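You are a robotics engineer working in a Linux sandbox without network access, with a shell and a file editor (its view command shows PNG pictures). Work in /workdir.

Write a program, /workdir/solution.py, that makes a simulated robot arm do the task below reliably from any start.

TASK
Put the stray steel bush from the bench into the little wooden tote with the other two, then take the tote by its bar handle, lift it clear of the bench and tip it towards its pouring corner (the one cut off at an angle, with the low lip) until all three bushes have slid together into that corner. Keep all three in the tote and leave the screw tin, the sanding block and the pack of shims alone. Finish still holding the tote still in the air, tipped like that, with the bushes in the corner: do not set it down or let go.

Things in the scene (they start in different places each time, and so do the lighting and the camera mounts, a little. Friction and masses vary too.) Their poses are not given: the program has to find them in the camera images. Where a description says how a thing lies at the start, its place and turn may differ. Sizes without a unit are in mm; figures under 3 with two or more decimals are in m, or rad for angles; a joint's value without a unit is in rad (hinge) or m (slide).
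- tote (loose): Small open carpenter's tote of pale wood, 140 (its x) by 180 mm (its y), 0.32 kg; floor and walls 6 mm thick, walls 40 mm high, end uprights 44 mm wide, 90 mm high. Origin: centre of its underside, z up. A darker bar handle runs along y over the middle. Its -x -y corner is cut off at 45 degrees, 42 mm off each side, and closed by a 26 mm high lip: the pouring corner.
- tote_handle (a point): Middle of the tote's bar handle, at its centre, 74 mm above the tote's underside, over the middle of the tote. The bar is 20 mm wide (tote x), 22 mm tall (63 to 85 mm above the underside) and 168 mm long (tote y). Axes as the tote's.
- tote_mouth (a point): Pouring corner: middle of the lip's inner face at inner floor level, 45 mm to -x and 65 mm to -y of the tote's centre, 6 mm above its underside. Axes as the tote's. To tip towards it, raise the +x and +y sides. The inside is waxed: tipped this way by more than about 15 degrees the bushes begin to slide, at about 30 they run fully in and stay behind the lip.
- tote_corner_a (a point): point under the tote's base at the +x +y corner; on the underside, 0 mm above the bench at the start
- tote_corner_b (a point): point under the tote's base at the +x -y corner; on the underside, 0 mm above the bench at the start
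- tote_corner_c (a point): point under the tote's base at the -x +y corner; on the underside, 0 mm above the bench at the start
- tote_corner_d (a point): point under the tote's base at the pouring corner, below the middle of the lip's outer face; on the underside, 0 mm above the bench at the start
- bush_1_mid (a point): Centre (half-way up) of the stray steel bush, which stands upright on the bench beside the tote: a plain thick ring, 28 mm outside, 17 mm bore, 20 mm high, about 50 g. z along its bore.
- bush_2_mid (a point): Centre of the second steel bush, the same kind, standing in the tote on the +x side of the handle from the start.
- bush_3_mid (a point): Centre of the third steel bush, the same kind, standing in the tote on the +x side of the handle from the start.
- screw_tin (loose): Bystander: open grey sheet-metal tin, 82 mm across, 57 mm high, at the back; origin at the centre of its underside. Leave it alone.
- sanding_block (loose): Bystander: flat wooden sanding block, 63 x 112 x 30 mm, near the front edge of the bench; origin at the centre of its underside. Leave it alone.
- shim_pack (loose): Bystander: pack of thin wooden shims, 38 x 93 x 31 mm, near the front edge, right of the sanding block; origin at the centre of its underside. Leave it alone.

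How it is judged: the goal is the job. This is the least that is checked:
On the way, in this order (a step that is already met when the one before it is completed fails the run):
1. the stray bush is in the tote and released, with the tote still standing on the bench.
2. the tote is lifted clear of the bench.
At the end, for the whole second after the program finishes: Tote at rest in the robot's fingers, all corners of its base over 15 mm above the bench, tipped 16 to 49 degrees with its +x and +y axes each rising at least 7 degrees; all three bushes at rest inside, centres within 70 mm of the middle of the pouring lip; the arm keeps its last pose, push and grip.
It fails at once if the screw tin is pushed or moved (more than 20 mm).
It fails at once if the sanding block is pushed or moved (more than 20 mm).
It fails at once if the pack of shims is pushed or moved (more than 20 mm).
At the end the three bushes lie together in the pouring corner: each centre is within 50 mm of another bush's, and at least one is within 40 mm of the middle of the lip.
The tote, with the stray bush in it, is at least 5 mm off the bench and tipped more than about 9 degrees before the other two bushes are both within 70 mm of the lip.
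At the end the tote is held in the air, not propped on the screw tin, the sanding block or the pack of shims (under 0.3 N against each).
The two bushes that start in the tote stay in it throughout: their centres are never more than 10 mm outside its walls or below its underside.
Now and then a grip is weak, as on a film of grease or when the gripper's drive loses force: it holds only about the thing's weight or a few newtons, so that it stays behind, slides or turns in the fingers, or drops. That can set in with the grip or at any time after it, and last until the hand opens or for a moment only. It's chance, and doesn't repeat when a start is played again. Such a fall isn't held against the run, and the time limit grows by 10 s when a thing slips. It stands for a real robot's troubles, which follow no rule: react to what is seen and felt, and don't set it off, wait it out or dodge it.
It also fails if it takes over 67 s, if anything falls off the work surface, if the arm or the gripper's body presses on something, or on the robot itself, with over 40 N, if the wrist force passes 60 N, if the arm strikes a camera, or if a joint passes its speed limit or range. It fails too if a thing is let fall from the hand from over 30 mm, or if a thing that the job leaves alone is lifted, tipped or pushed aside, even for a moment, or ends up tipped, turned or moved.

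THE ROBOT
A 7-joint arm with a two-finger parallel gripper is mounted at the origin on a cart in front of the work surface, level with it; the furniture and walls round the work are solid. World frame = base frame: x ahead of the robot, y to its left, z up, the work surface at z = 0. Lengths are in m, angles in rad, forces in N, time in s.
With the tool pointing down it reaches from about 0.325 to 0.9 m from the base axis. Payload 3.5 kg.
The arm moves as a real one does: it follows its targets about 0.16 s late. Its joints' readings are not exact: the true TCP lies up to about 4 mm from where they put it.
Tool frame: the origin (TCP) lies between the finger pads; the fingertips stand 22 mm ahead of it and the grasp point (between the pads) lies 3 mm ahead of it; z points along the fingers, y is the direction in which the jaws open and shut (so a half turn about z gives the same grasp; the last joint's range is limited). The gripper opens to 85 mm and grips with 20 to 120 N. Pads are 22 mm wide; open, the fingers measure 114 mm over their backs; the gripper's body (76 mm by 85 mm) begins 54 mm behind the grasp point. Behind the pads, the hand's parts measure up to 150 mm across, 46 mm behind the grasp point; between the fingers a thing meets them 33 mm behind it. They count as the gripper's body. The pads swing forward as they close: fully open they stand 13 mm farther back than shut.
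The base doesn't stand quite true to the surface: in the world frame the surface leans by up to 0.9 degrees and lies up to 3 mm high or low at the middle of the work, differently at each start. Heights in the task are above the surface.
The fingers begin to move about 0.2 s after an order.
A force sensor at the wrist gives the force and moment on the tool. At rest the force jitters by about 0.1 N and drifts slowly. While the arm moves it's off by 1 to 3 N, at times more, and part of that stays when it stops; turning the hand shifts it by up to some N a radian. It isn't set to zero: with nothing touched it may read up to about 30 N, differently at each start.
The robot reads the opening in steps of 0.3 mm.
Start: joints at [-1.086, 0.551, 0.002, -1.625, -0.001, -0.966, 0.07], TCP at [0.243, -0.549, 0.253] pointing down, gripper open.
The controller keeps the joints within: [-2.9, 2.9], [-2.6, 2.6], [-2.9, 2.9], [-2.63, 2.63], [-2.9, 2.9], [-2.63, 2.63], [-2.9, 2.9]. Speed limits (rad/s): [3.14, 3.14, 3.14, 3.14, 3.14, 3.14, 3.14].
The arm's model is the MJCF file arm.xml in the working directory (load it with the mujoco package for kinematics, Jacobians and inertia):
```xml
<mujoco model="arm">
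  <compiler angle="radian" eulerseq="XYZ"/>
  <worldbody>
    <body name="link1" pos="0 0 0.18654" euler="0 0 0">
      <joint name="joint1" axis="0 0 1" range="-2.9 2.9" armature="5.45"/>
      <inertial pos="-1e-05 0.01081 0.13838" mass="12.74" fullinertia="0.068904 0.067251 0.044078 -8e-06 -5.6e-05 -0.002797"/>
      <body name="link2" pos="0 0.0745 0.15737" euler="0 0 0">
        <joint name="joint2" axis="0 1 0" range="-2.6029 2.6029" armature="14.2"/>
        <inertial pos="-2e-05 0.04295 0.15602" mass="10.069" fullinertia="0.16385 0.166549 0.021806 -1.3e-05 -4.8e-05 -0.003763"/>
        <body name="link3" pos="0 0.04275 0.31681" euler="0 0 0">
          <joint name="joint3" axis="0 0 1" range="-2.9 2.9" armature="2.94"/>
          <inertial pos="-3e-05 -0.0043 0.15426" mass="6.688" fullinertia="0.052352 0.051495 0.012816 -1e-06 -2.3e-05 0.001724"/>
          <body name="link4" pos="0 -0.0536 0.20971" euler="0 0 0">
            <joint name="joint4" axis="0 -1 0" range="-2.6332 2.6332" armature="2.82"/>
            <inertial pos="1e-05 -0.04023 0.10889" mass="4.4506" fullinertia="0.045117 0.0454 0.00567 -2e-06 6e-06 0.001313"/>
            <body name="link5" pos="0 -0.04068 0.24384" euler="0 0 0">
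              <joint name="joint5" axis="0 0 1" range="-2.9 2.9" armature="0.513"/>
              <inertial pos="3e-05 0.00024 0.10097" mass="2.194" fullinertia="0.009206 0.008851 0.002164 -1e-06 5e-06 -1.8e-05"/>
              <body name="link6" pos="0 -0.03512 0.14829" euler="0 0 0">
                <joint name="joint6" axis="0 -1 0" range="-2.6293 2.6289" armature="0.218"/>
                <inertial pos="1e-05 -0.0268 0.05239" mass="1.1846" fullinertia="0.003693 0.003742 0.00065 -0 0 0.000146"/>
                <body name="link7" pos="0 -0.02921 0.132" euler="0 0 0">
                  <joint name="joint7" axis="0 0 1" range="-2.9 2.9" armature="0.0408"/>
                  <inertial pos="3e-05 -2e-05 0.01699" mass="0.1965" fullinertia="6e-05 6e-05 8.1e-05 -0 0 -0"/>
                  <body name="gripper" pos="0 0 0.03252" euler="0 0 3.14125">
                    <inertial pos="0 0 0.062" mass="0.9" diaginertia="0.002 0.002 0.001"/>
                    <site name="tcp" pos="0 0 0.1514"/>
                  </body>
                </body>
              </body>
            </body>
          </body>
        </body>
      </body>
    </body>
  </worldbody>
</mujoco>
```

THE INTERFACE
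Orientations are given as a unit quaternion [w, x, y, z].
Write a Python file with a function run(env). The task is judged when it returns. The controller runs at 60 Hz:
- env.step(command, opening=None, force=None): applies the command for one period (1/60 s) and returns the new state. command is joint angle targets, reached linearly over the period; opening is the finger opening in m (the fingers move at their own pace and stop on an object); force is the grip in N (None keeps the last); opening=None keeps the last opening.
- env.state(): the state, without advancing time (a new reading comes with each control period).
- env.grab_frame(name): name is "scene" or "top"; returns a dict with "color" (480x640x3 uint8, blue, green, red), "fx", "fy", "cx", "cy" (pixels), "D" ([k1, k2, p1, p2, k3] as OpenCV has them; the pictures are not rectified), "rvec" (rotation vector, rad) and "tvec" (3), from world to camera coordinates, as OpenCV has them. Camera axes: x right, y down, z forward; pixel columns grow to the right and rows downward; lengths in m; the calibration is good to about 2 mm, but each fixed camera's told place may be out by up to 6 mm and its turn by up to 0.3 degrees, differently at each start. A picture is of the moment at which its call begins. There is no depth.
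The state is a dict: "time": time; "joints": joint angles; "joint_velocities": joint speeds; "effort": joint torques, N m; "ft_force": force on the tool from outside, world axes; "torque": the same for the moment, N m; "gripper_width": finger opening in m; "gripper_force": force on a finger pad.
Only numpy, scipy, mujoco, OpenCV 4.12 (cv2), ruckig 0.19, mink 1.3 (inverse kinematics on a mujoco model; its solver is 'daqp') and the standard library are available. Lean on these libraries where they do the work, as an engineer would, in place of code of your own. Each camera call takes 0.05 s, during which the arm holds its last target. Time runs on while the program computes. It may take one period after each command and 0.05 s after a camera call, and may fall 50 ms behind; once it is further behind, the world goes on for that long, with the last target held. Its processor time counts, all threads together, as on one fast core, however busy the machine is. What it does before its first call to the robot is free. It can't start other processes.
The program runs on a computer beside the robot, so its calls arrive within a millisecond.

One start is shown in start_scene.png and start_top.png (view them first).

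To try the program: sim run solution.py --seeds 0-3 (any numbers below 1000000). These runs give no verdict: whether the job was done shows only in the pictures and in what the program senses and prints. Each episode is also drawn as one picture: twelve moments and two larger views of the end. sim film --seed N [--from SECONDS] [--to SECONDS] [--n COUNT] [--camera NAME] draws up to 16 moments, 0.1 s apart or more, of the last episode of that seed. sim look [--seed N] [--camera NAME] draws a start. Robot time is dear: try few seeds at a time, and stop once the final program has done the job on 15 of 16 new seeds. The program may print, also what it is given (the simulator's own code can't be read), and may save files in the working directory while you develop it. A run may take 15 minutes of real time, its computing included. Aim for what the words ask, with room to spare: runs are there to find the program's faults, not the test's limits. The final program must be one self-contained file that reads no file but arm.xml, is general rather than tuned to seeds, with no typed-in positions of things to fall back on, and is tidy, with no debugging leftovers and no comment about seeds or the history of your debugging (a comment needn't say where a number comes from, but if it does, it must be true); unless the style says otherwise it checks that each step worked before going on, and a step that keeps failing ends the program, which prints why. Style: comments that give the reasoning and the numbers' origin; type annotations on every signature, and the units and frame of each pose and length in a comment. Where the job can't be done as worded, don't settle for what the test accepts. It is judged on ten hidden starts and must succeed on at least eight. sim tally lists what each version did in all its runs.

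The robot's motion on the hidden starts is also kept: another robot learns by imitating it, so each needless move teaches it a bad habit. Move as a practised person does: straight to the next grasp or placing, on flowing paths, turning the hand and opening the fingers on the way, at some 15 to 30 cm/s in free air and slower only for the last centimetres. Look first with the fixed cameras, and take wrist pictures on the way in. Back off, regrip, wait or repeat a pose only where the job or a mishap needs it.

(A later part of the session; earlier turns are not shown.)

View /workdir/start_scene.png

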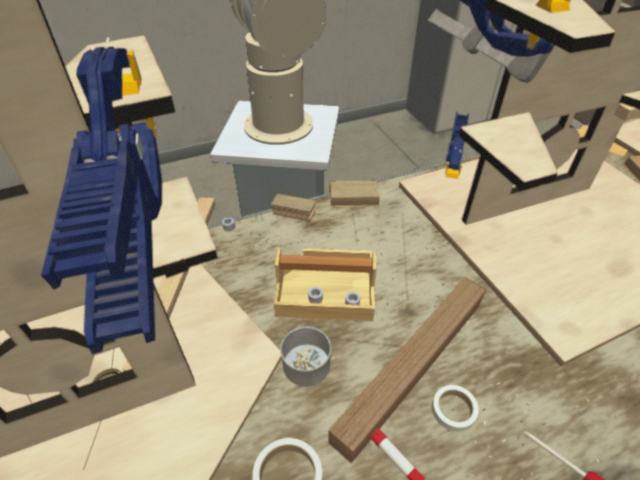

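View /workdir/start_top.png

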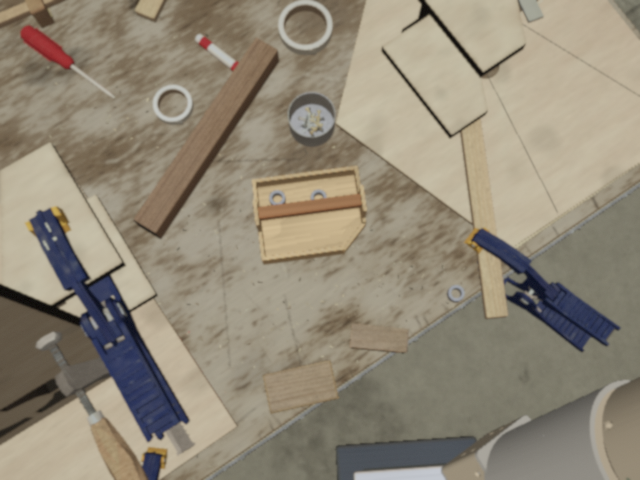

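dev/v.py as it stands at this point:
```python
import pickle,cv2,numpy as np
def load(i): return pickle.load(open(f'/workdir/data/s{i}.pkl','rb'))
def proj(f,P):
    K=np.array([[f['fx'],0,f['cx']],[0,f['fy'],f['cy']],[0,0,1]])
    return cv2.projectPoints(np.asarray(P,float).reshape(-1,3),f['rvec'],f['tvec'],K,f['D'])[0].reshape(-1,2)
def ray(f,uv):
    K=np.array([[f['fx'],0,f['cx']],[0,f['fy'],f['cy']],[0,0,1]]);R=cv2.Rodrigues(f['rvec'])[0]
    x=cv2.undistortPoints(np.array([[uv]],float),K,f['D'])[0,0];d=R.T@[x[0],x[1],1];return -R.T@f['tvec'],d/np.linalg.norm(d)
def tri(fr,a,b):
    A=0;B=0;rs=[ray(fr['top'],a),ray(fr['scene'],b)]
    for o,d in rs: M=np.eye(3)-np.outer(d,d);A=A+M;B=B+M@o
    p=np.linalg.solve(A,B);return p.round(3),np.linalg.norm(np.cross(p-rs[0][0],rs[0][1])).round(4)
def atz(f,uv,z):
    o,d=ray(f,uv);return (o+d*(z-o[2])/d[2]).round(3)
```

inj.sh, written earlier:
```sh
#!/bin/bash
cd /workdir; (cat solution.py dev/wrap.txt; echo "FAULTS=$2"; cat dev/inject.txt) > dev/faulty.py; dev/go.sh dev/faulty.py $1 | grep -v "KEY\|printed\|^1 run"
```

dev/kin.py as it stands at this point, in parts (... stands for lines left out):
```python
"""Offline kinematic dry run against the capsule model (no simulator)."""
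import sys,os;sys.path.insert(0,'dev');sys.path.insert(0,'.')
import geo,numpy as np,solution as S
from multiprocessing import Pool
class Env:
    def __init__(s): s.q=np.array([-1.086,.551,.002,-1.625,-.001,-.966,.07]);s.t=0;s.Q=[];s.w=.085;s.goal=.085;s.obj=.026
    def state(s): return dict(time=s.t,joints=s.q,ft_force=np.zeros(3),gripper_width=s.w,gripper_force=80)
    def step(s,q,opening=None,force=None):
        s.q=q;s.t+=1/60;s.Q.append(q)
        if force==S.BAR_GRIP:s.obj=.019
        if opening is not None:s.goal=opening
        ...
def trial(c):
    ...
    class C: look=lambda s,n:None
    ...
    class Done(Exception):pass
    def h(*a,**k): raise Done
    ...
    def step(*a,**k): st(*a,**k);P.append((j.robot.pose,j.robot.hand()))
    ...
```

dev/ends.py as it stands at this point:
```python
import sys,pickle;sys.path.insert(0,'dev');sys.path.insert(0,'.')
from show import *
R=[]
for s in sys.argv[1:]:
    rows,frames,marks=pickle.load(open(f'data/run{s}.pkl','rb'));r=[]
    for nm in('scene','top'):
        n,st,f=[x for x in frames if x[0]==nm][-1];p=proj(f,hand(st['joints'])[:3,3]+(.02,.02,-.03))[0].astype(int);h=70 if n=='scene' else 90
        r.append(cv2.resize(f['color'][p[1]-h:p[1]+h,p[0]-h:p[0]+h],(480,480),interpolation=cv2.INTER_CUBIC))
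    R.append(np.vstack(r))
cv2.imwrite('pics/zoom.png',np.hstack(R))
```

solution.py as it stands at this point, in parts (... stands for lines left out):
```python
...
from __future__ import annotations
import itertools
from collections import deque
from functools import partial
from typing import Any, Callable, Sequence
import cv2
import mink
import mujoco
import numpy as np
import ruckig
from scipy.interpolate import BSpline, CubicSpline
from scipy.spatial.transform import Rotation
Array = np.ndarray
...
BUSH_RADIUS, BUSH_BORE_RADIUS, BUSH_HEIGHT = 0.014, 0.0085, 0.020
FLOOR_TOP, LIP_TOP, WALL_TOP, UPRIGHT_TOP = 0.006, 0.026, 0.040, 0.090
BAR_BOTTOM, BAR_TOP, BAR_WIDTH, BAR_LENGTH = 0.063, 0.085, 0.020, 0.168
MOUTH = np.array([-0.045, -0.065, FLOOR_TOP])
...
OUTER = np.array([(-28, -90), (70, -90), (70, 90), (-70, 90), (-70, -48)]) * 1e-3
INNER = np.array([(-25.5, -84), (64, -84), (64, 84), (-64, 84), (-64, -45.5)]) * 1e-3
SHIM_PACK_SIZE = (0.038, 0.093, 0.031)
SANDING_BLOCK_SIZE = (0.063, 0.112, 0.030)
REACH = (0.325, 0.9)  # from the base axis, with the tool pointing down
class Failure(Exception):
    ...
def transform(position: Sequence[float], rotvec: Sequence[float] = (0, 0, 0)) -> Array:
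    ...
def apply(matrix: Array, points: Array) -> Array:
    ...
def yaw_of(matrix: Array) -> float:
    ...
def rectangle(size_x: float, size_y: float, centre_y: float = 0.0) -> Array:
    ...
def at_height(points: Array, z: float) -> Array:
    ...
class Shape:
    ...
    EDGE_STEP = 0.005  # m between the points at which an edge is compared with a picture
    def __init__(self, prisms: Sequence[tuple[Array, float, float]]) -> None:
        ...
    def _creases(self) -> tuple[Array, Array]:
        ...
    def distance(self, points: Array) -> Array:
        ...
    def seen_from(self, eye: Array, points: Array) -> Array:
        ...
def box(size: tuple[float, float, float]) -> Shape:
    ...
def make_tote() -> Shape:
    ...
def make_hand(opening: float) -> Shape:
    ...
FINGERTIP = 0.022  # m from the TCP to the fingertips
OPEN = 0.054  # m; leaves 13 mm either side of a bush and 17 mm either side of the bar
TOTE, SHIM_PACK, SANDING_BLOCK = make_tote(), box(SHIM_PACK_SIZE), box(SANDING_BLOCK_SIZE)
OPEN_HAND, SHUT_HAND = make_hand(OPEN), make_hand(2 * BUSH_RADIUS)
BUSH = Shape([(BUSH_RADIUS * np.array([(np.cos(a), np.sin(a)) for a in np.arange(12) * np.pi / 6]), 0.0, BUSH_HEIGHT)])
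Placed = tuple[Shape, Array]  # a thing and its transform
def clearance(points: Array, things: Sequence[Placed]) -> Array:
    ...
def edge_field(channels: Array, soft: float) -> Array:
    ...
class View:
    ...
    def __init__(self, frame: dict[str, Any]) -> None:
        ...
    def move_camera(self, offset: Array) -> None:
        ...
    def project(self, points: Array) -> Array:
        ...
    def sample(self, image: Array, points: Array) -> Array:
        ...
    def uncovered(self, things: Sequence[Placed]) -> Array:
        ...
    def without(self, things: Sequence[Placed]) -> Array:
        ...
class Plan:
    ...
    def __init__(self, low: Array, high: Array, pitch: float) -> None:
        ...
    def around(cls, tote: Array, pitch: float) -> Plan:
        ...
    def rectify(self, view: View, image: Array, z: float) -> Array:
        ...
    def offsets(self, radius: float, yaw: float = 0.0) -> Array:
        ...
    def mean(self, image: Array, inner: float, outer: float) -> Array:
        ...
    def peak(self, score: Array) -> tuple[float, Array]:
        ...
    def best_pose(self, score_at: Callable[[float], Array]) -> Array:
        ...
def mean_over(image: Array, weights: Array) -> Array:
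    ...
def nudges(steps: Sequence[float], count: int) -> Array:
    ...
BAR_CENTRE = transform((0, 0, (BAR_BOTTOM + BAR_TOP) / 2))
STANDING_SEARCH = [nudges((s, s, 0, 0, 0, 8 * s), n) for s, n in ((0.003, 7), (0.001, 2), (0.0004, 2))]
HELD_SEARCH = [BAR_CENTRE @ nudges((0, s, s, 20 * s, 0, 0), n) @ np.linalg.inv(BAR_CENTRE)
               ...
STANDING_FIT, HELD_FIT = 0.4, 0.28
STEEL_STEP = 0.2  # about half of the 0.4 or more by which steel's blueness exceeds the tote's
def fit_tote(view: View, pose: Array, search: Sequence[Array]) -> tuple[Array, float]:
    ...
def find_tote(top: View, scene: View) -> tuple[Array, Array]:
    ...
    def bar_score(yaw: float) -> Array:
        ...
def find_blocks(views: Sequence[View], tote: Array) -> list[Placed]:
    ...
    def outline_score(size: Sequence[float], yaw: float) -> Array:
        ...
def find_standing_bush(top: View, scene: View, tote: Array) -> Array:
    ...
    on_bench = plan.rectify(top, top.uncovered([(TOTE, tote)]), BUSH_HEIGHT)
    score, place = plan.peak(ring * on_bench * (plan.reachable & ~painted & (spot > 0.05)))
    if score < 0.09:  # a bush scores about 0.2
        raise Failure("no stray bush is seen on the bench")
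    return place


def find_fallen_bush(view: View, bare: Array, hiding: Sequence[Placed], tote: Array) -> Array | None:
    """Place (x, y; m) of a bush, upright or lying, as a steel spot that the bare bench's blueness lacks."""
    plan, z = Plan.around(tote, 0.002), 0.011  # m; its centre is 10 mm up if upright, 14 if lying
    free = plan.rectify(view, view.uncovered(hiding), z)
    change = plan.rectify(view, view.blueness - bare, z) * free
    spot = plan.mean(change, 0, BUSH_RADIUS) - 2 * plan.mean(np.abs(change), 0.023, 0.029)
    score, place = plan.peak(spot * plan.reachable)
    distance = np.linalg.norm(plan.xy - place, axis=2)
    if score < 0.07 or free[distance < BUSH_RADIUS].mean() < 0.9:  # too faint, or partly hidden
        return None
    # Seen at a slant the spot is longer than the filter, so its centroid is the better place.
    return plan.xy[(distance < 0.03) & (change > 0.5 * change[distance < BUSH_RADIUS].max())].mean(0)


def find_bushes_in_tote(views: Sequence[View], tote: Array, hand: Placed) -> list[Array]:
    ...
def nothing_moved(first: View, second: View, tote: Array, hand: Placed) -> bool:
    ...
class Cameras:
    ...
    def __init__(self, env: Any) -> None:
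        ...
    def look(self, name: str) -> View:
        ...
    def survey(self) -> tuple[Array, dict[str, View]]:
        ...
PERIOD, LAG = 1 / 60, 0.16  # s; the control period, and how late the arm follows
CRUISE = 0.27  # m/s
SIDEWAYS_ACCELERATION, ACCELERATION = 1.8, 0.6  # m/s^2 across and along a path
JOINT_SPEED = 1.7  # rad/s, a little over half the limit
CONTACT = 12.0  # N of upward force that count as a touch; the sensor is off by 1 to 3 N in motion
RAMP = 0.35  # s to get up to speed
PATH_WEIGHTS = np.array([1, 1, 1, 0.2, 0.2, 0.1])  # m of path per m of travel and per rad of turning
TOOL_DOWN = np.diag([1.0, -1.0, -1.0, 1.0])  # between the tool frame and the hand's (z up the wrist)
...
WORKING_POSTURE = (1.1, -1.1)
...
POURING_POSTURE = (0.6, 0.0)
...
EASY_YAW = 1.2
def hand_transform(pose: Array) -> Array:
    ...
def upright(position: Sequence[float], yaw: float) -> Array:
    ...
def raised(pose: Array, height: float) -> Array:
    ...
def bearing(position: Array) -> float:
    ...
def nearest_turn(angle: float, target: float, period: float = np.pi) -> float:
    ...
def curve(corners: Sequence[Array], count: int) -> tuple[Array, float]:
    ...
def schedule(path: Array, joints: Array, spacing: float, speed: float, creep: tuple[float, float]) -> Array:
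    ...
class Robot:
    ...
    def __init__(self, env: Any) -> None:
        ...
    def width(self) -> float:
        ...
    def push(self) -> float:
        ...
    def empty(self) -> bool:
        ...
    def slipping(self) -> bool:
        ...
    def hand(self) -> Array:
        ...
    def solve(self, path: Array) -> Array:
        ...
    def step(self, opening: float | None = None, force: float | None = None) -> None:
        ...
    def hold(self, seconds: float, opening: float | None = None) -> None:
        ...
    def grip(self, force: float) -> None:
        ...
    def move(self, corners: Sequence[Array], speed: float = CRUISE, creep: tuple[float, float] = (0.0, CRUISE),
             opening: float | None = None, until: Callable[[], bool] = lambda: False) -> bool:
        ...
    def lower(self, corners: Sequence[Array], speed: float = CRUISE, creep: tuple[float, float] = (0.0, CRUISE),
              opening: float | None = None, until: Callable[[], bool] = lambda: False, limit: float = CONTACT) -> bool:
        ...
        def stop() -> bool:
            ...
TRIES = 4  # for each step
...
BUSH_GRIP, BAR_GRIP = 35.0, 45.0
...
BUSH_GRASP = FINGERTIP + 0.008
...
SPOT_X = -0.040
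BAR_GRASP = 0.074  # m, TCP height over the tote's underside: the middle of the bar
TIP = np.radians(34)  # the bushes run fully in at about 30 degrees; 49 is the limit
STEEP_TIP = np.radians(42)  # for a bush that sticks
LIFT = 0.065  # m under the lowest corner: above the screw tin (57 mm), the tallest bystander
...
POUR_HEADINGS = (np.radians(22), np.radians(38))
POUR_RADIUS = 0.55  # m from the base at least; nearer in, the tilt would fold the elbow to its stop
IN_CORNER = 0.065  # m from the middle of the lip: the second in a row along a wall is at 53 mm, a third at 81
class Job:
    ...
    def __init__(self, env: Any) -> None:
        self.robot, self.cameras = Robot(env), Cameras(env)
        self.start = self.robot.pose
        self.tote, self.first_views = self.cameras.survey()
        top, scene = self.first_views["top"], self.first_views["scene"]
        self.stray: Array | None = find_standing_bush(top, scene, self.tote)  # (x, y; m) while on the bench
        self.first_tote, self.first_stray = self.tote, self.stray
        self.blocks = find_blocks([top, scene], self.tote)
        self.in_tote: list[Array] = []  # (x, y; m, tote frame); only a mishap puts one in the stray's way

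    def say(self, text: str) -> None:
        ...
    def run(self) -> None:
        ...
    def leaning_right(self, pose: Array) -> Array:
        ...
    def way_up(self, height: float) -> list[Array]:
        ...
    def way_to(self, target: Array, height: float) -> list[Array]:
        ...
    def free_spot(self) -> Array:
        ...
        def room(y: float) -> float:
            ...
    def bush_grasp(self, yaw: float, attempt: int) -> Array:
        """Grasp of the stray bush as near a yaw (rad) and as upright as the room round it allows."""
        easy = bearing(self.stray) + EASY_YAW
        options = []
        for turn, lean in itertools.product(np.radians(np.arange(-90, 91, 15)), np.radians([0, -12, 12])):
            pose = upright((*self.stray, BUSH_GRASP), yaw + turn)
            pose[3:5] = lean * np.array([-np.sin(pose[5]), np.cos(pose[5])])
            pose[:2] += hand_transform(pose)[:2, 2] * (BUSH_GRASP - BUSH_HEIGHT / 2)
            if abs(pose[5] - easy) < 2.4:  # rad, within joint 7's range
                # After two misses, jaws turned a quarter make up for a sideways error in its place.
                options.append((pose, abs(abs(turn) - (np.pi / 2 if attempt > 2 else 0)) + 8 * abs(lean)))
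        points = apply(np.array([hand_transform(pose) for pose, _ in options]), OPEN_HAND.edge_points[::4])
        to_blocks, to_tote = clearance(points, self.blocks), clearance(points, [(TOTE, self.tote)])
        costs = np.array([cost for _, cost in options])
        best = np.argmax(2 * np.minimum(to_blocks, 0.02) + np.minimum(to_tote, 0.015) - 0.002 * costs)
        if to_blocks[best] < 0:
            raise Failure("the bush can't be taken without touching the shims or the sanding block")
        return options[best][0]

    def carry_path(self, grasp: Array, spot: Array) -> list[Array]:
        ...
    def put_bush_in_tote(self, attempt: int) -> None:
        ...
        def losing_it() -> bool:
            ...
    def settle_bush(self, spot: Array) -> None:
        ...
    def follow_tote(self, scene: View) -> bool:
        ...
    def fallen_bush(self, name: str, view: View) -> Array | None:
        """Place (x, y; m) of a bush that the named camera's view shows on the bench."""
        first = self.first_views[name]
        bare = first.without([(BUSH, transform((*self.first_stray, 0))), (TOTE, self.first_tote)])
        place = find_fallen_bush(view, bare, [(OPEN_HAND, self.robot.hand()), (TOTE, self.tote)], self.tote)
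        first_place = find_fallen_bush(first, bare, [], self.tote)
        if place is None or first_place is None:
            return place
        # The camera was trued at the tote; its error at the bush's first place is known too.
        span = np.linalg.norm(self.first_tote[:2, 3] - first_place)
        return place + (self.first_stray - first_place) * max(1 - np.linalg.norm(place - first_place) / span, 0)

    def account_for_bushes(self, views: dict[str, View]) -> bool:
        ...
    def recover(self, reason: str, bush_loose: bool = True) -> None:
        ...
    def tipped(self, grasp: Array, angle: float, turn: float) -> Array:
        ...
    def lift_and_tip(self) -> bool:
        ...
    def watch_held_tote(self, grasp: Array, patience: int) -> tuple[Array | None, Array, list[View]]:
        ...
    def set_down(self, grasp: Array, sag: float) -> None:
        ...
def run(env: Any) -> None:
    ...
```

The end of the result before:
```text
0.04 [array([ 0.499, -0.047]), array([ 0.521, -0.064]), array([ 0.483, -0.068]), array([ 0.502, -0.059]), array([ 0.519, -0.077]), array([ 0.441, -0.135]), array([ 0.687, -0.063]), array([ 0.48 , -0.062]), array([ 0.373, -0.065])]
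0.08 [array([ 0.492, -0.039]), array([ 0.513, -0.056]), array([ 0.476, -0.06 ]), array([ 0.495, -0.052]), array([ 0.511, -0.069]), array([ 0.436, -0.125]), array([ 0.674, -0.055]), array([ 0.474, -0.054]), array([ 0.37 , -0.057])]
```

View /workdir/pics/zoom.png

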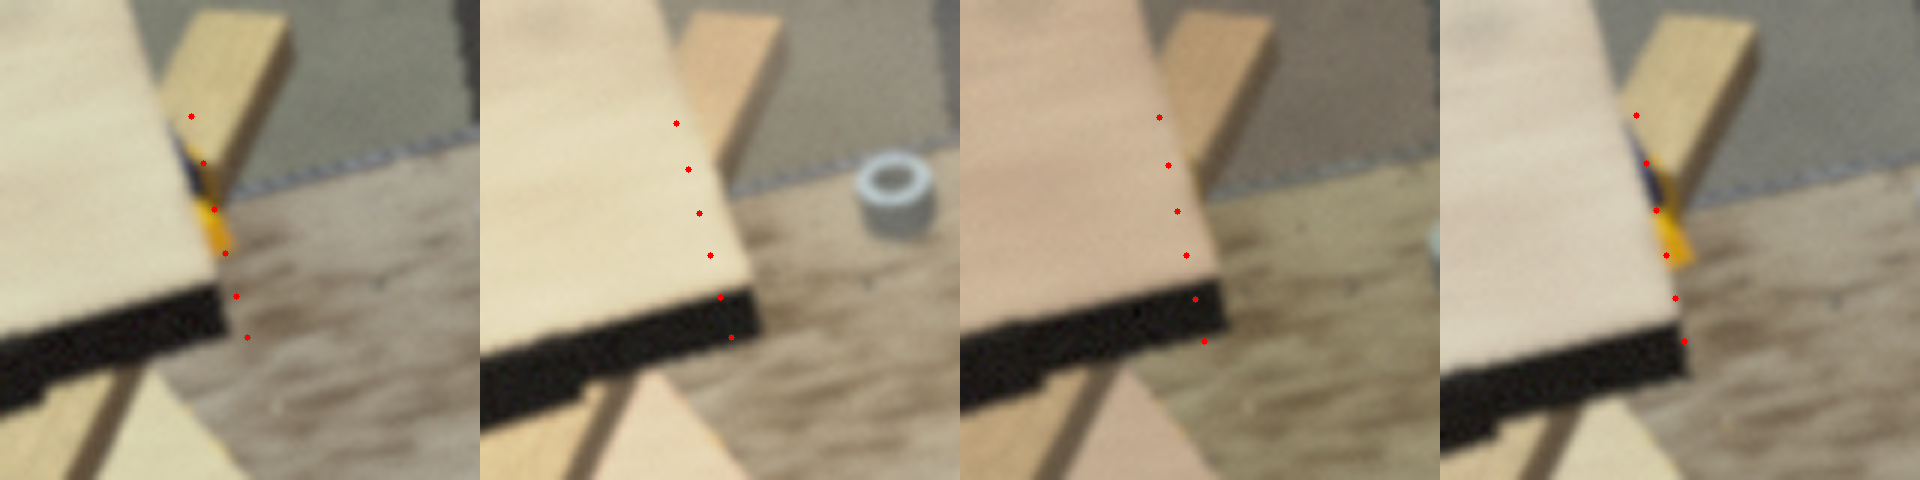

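```bash
cd /workdir; python - <<'E'
s=open('solution.py').read()
def rep(a,b):
    global s
    assert s.count(a)==1,a
    s=s.replace(a,b)
rep("def find_fallen_bush(",'''def find_clutter(top: View, known: Sequence[Placed], place: Array) -> Array:
    """Points (n, 3; m) of whatever else, such as a clamp or a slat, shows a strong edge near a place (m).

    One picture doesn't give their height, so they are taken to reach the finger links.
    """
    plan, z = Plan(place - 0.09, place + 0.09, 0.003), 0.04
    strength = np.linalg.norm(top.edges, axis=2) * cv2.erode(top.uncovered(known), np.ones((3, 3)))
    return at_height(plan.xy[plan.rectify(top, strength, z) > 0.6], z + 0.015)  # the bench's stains are weaker


def find_fallen_bush(''')
rep('''        points = apply(np.array([hand_transform(pose) for pose, _ in options]), OPEN_HAND.edge_points[::4])
''','''        hands = np.array([hand_transform(pose) for pose, _ in options])
        points = apply(hands, OPEN_HAND.edge_points[::4])
''')
rep('''        costs = np.array([cost for _, cost in options])
        best = np.argmax(2 * np.minimum(to_blocks, 0.02) + np.minimum(to_tote, 0.015) - 0.002 * costs)
''','''        clutter = find_clutter(self.first_views["top"], self.first_things, self.stray)
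        to_clutter = OPEN_HAND.distance(apply(np.linalg.inv(hands), clutter)).min(1, initial=1.0)
        # Room counts up to 20 mm from a bystander, and 15 mm from the rest; a rad of turning costs 2 mm.
        best = np.argmax(2 * np.minimum(to_blocks, 0.02) + np.minimum(to_tote, 0.015) + np.minimum(to_clutter, 0.015)
                         - 0.002 * np.array([cost for _, cost in options]))
''')
rep("        self.first_tote, self.first_stray = self.tote, self.stray\n","        self.first_tote, self.first_stray = self.tote, self.stray\n        self.first_things = [(BUSH, transform((*self.stray, 0))), (TOTE, self.tote)]\n")
rep("first.without([(BUSH, transform((*self.first_stray, 0))), (TOTE, self.first_tote)])","first.without(self.first_things)")
open('solution.py','w').write(s)
for f in('dev/kin.py',):
    k=open(f).read().replace("class Env:","S.find_clutter=lambda *a:np.zeros((0,3));S.Job.first_views={'top':None};S.Job.first_things=[]\nclass Env:",1);open(f,'w').write(k)
E
cat > dev/t7.py <<'E'
import sys,time;sys.path.insert(0,'dev');sys.path.insert(0,'.')
from v import load
from solution import *
ims=[]
for i in range(16):
    fr,_,st=load(i)
    class Env:
        def state(s):return st
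        def grab_frame(s,n):return fr[n]
    j=Job(Env());sp=j.free_spot();t=time.process_time();g=j.bush_grasp(sp[5],1);t=time.process_time()-t
    v=j.first_views['top'];P=find_clutter(v,j.first_things,j.stray);P[:,2]=.04
    im=cv2.resize(fr['top']['color'],None,fx=3,fy=3,interpolation=cv2.INTER_CUBIC)
    for p in v.project(P):cv2.circle(im,tuple((p*3+1).astype(int)),1,(0,0,255),-1)
    for pl,b,tp in OPEN_HAND.prisms[:3]:cv2.polylines(im,[(v.project(apply(hand_transform(g),at_height(pl,.01)))*3+1).astype(np.int32)],True,(255,0,0))
    c=(v.project(np.r_[j.stray,.02])*3).astype(int);im=im[c[1]-190:c[1]+190,c[0]-190:c[0]+190]
    cv2.putText(im,'%d turn %.0f lean %.0f t %.2f'%(i,np.degrees(g[5]-sp[5]),np.degrees(np.linalg.norm(g[3:5])),t),(5,20),0,.6,(0,0,0),2);ims.append(im)
cv2.imwrite('pics/zoom.png',np.vstack([np.hstack(ims[k:k+4]) for k in(0,4,8,12)]))
E
OMP_NUM_THREADS=1 python dev/t7.py
```

View /workdir/pics/zoom.png

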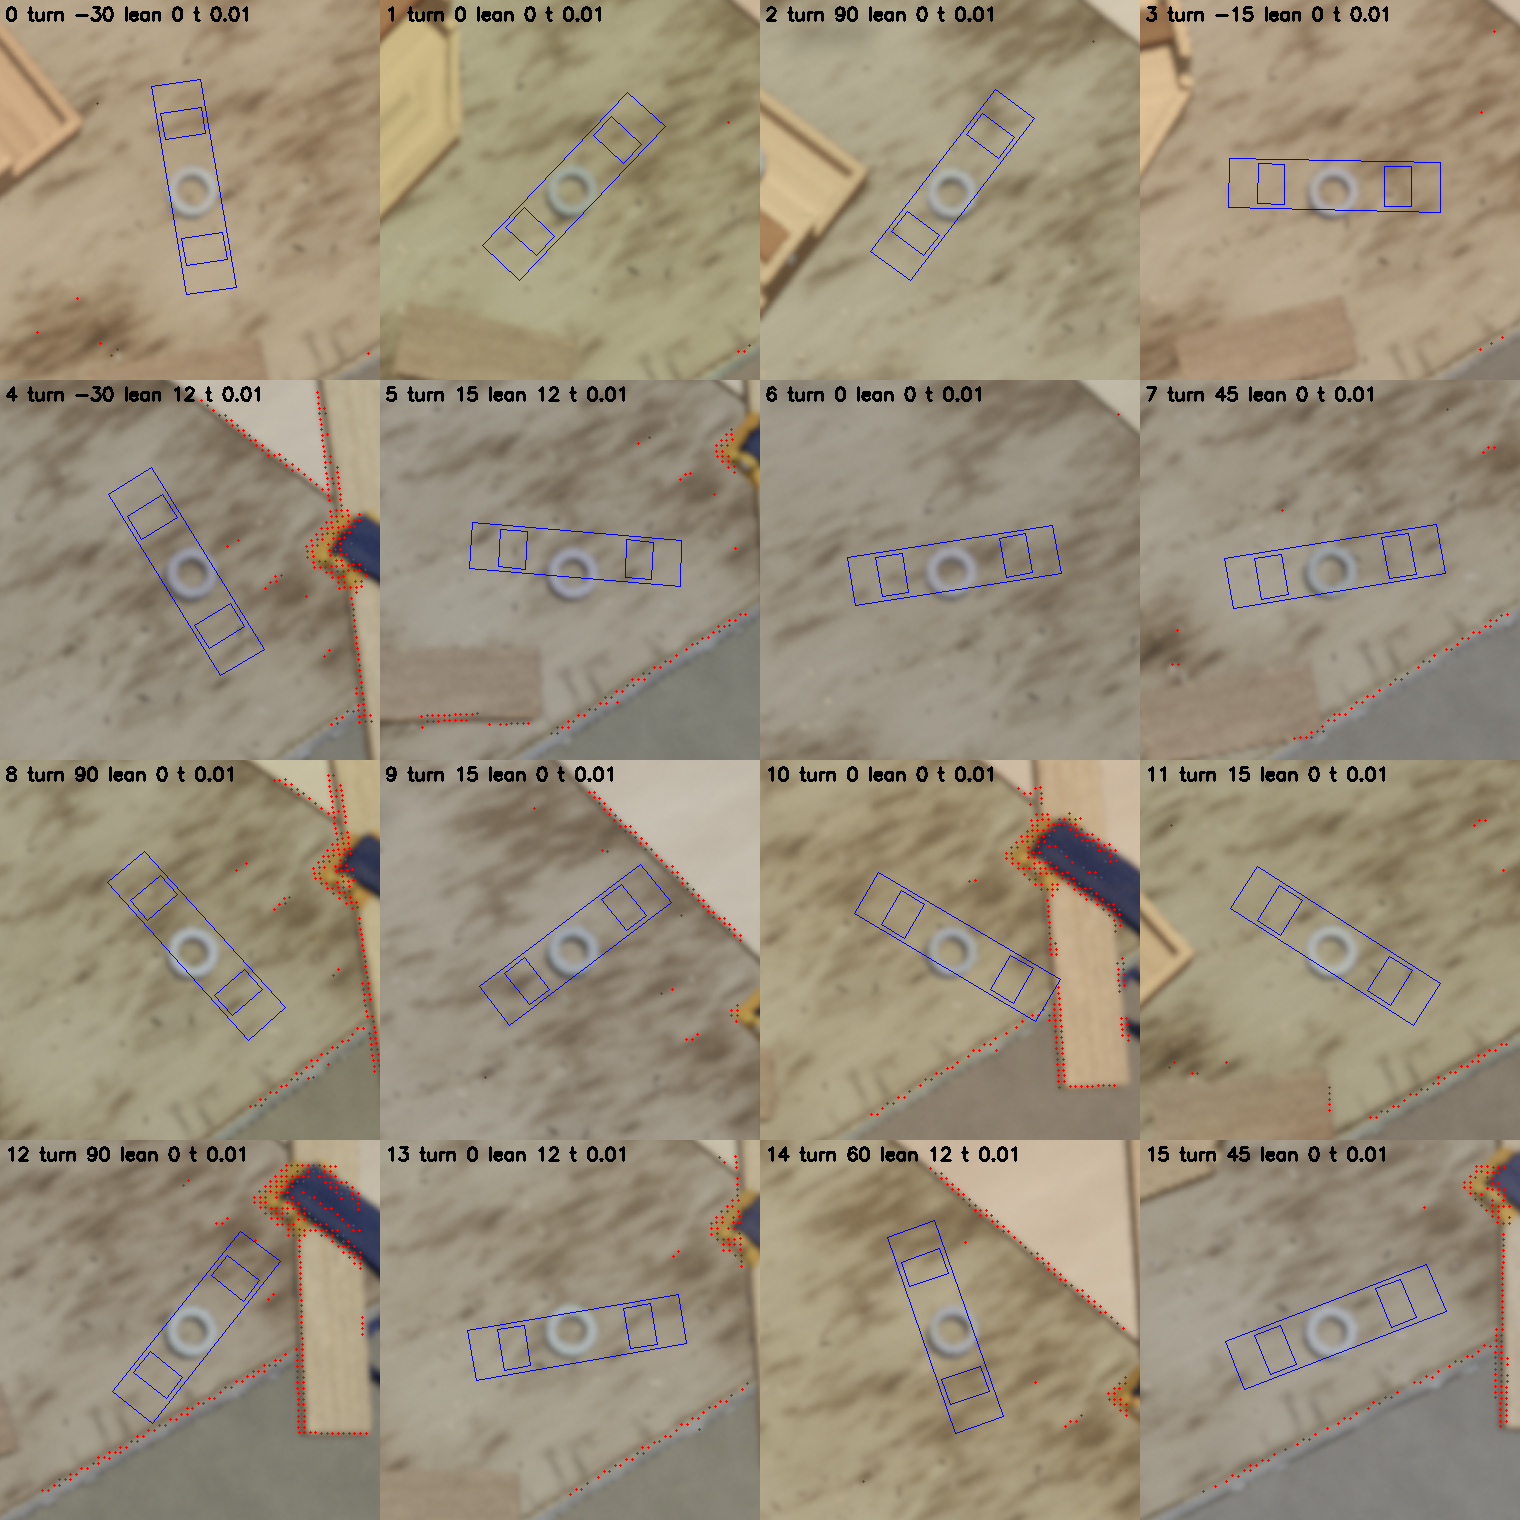

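```bash
cd /workdir; python - <<'E'
s=open('solution.py').read()
def rep(a,b):
    global s
    assert s.count(a)==1,a
    s=s.replace(a,b)
rep('''    return at_height(plan.xy[plan.rectify(top, strength, z) > 0.6], z + 0.015)  # the bench's stains are weaker
''','''    _, labels, stats, _ = cv2.connectedComponentsWithStats((plan.rectify(top, strength, z) > 0.65).astype(np.uint8))
    long = stats[:, [cv2.CC_STAT_WIDTH, cv2.CC_STAT_HEIGHT]].max(1) * plan.pitch > 0.025  # stains give short ones
    return at_height(plan.xy[long[labels] & (labels > 0)], z + 0.015)
''')
rep("+ 8 * abs(lean)))","+ 30 * abs(lean)))")
rep("a rad of turning costs 2 mm.","a rad of turning costs 2 mm\n        # and a lean 13 mm, so the hand leans only for a bush that has fallen close against something.")
open('solution.py','w').write(s)
E
OMP_NUM_THREADS=1 python dev/t7.py; dev/inj.sh 14 "[('holding the bush',0.85,'open',.15)]"; dev/inj.sh 12 "[('holding the bush',0.6,'open',.15),('holding the bar',1.9,'open',.2)]"
```

View /workdir/pics/zoom.png

```text
seed 14: ran (18.74 s, 0.59 s of it while the program computed)
  peaks (forces smoothed over 0.04 s; joint_speed as a share of its limit): {'wrist_N': 8.63, 'joint_speed': 0.54}
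    tote [0.518 0.274] 48.0 bush [0.547 0.037] in [] off {'top': array([ 1.2, -2.7]), 'scene': array([-2.2,  2.2])}
      4.6 s  holding the bush (26 mm)
          inject open 5.49
      6.1 s  the bush slipped out
     10.2 s  holding the bush (19 mm)
     12.7 s  the bush stands in the tote
     15.1 s  holding the bar (20 mm)
     17.4 s  tipped 33 degrees (sag 5 mm); bushes seen [16, 27, 35] mm from the lip
seed 14 drawn, picture: /workdir/pics/film_29_14.png
seed 12: ran (7.32 s, 0.58 s of it while the program computed)
  peaks (forces smoothed over 0.04 s; joint_speed as a share of its limit): {'wrist_N': 11.23, 'joint_speed': 0.49}
    tote [0.526 0.265] -39.0 bush [ 0.435 -0.011] in [] off {'top': array([ 0.9, -2.2]), 'scene': array([-1.5,  1.8])}
      4.3 s  holding the bush (27 mm)
          inject open 4.89
      5.5 s  the bush slipped out
    Stopped: the bush can't be taken without touching the shims or the sanding block
seed 12 drawn, picture: /workdir/pics/film_30_12.png
```

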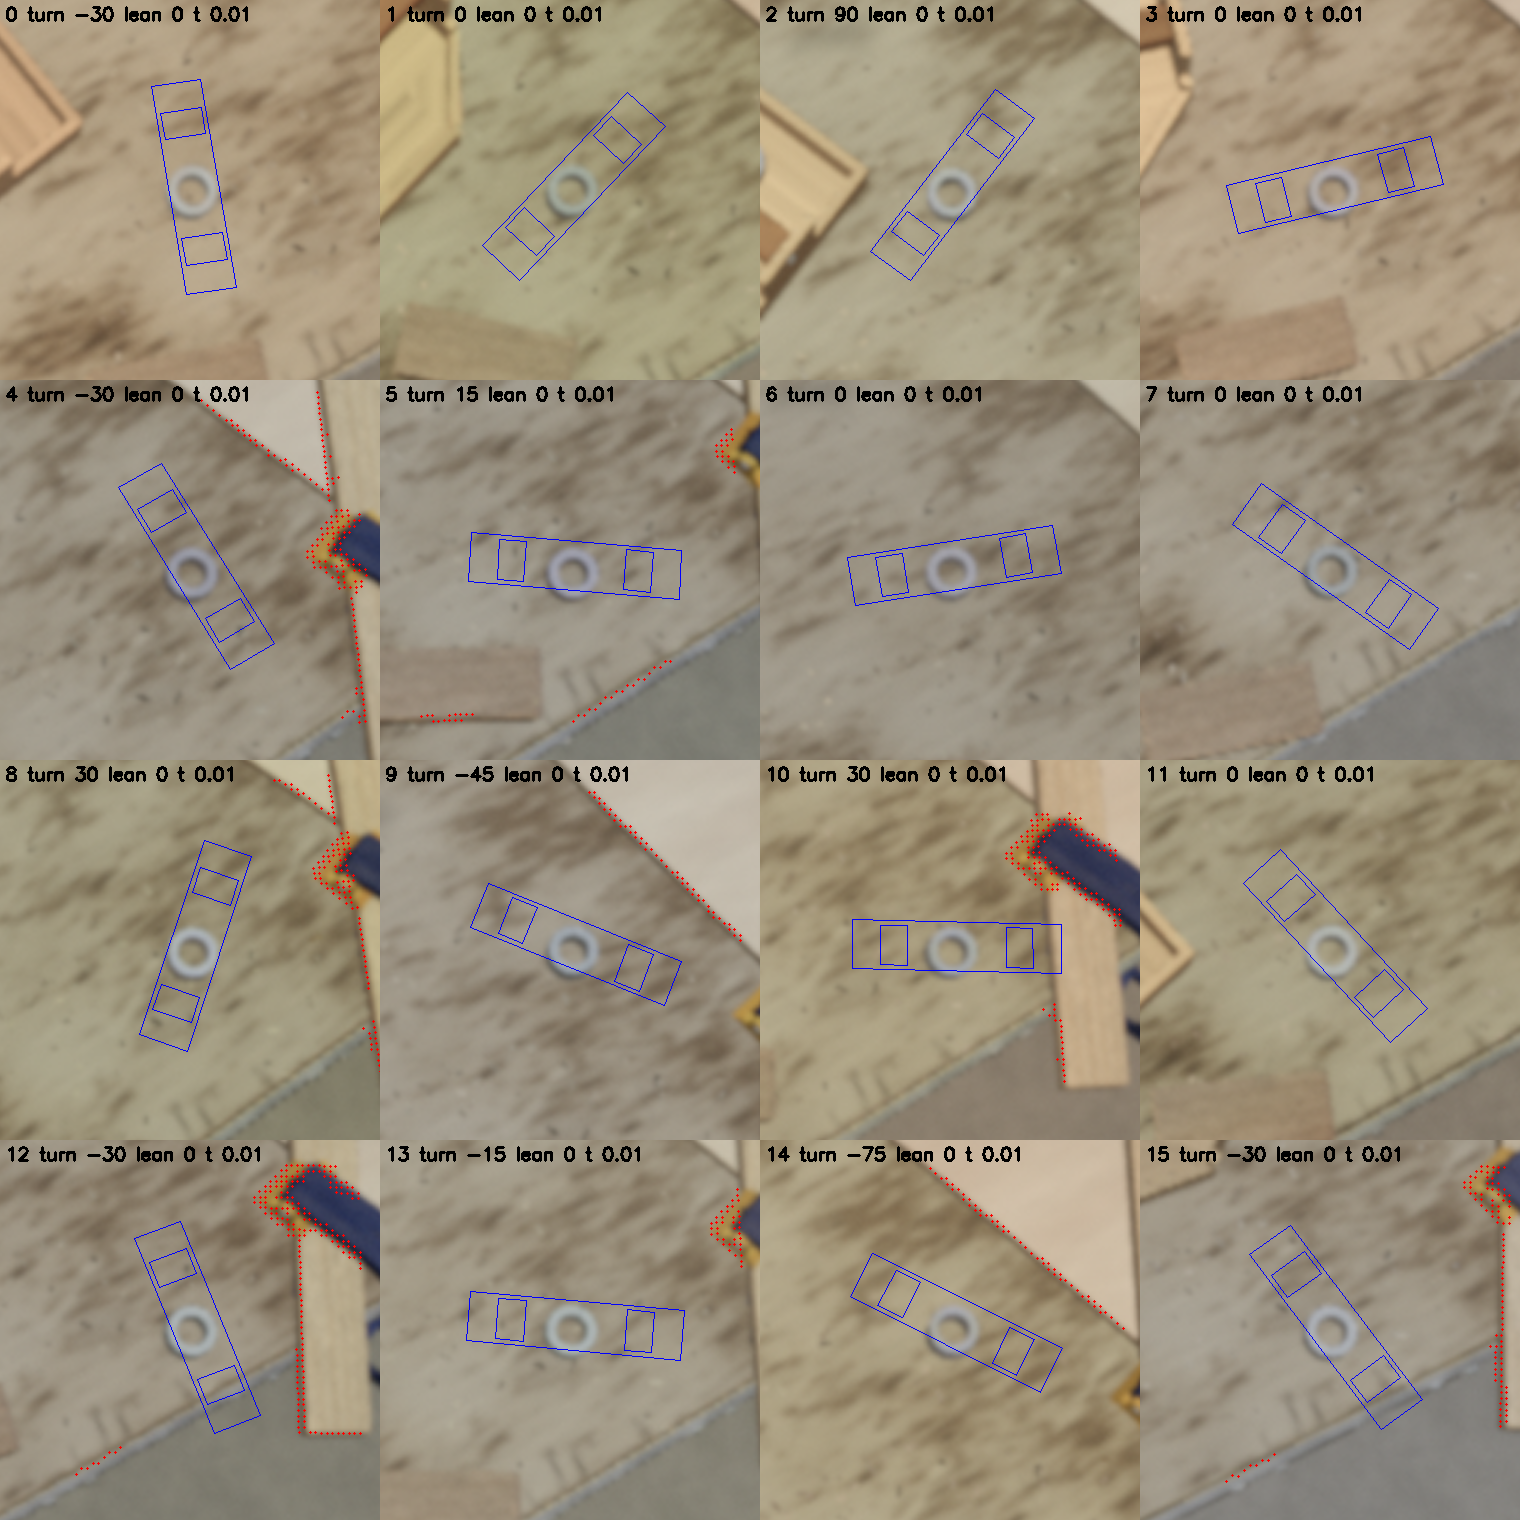

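```bash
cd /workdir; sed -i 's/strength, z) > 0.65/strength, z) > 0.55/' solution.py; OMP_NUM_THREADS=1 python dev/t7.py; cp data/run12.pkl data/rundrop12.pkl; cp data/run14.pkl data/rundrop14.pkl
```

View /workdir/pics/film_30_12.png

View /workdir/pics/film_29_14.png

View /workdir/pics/zoom.png

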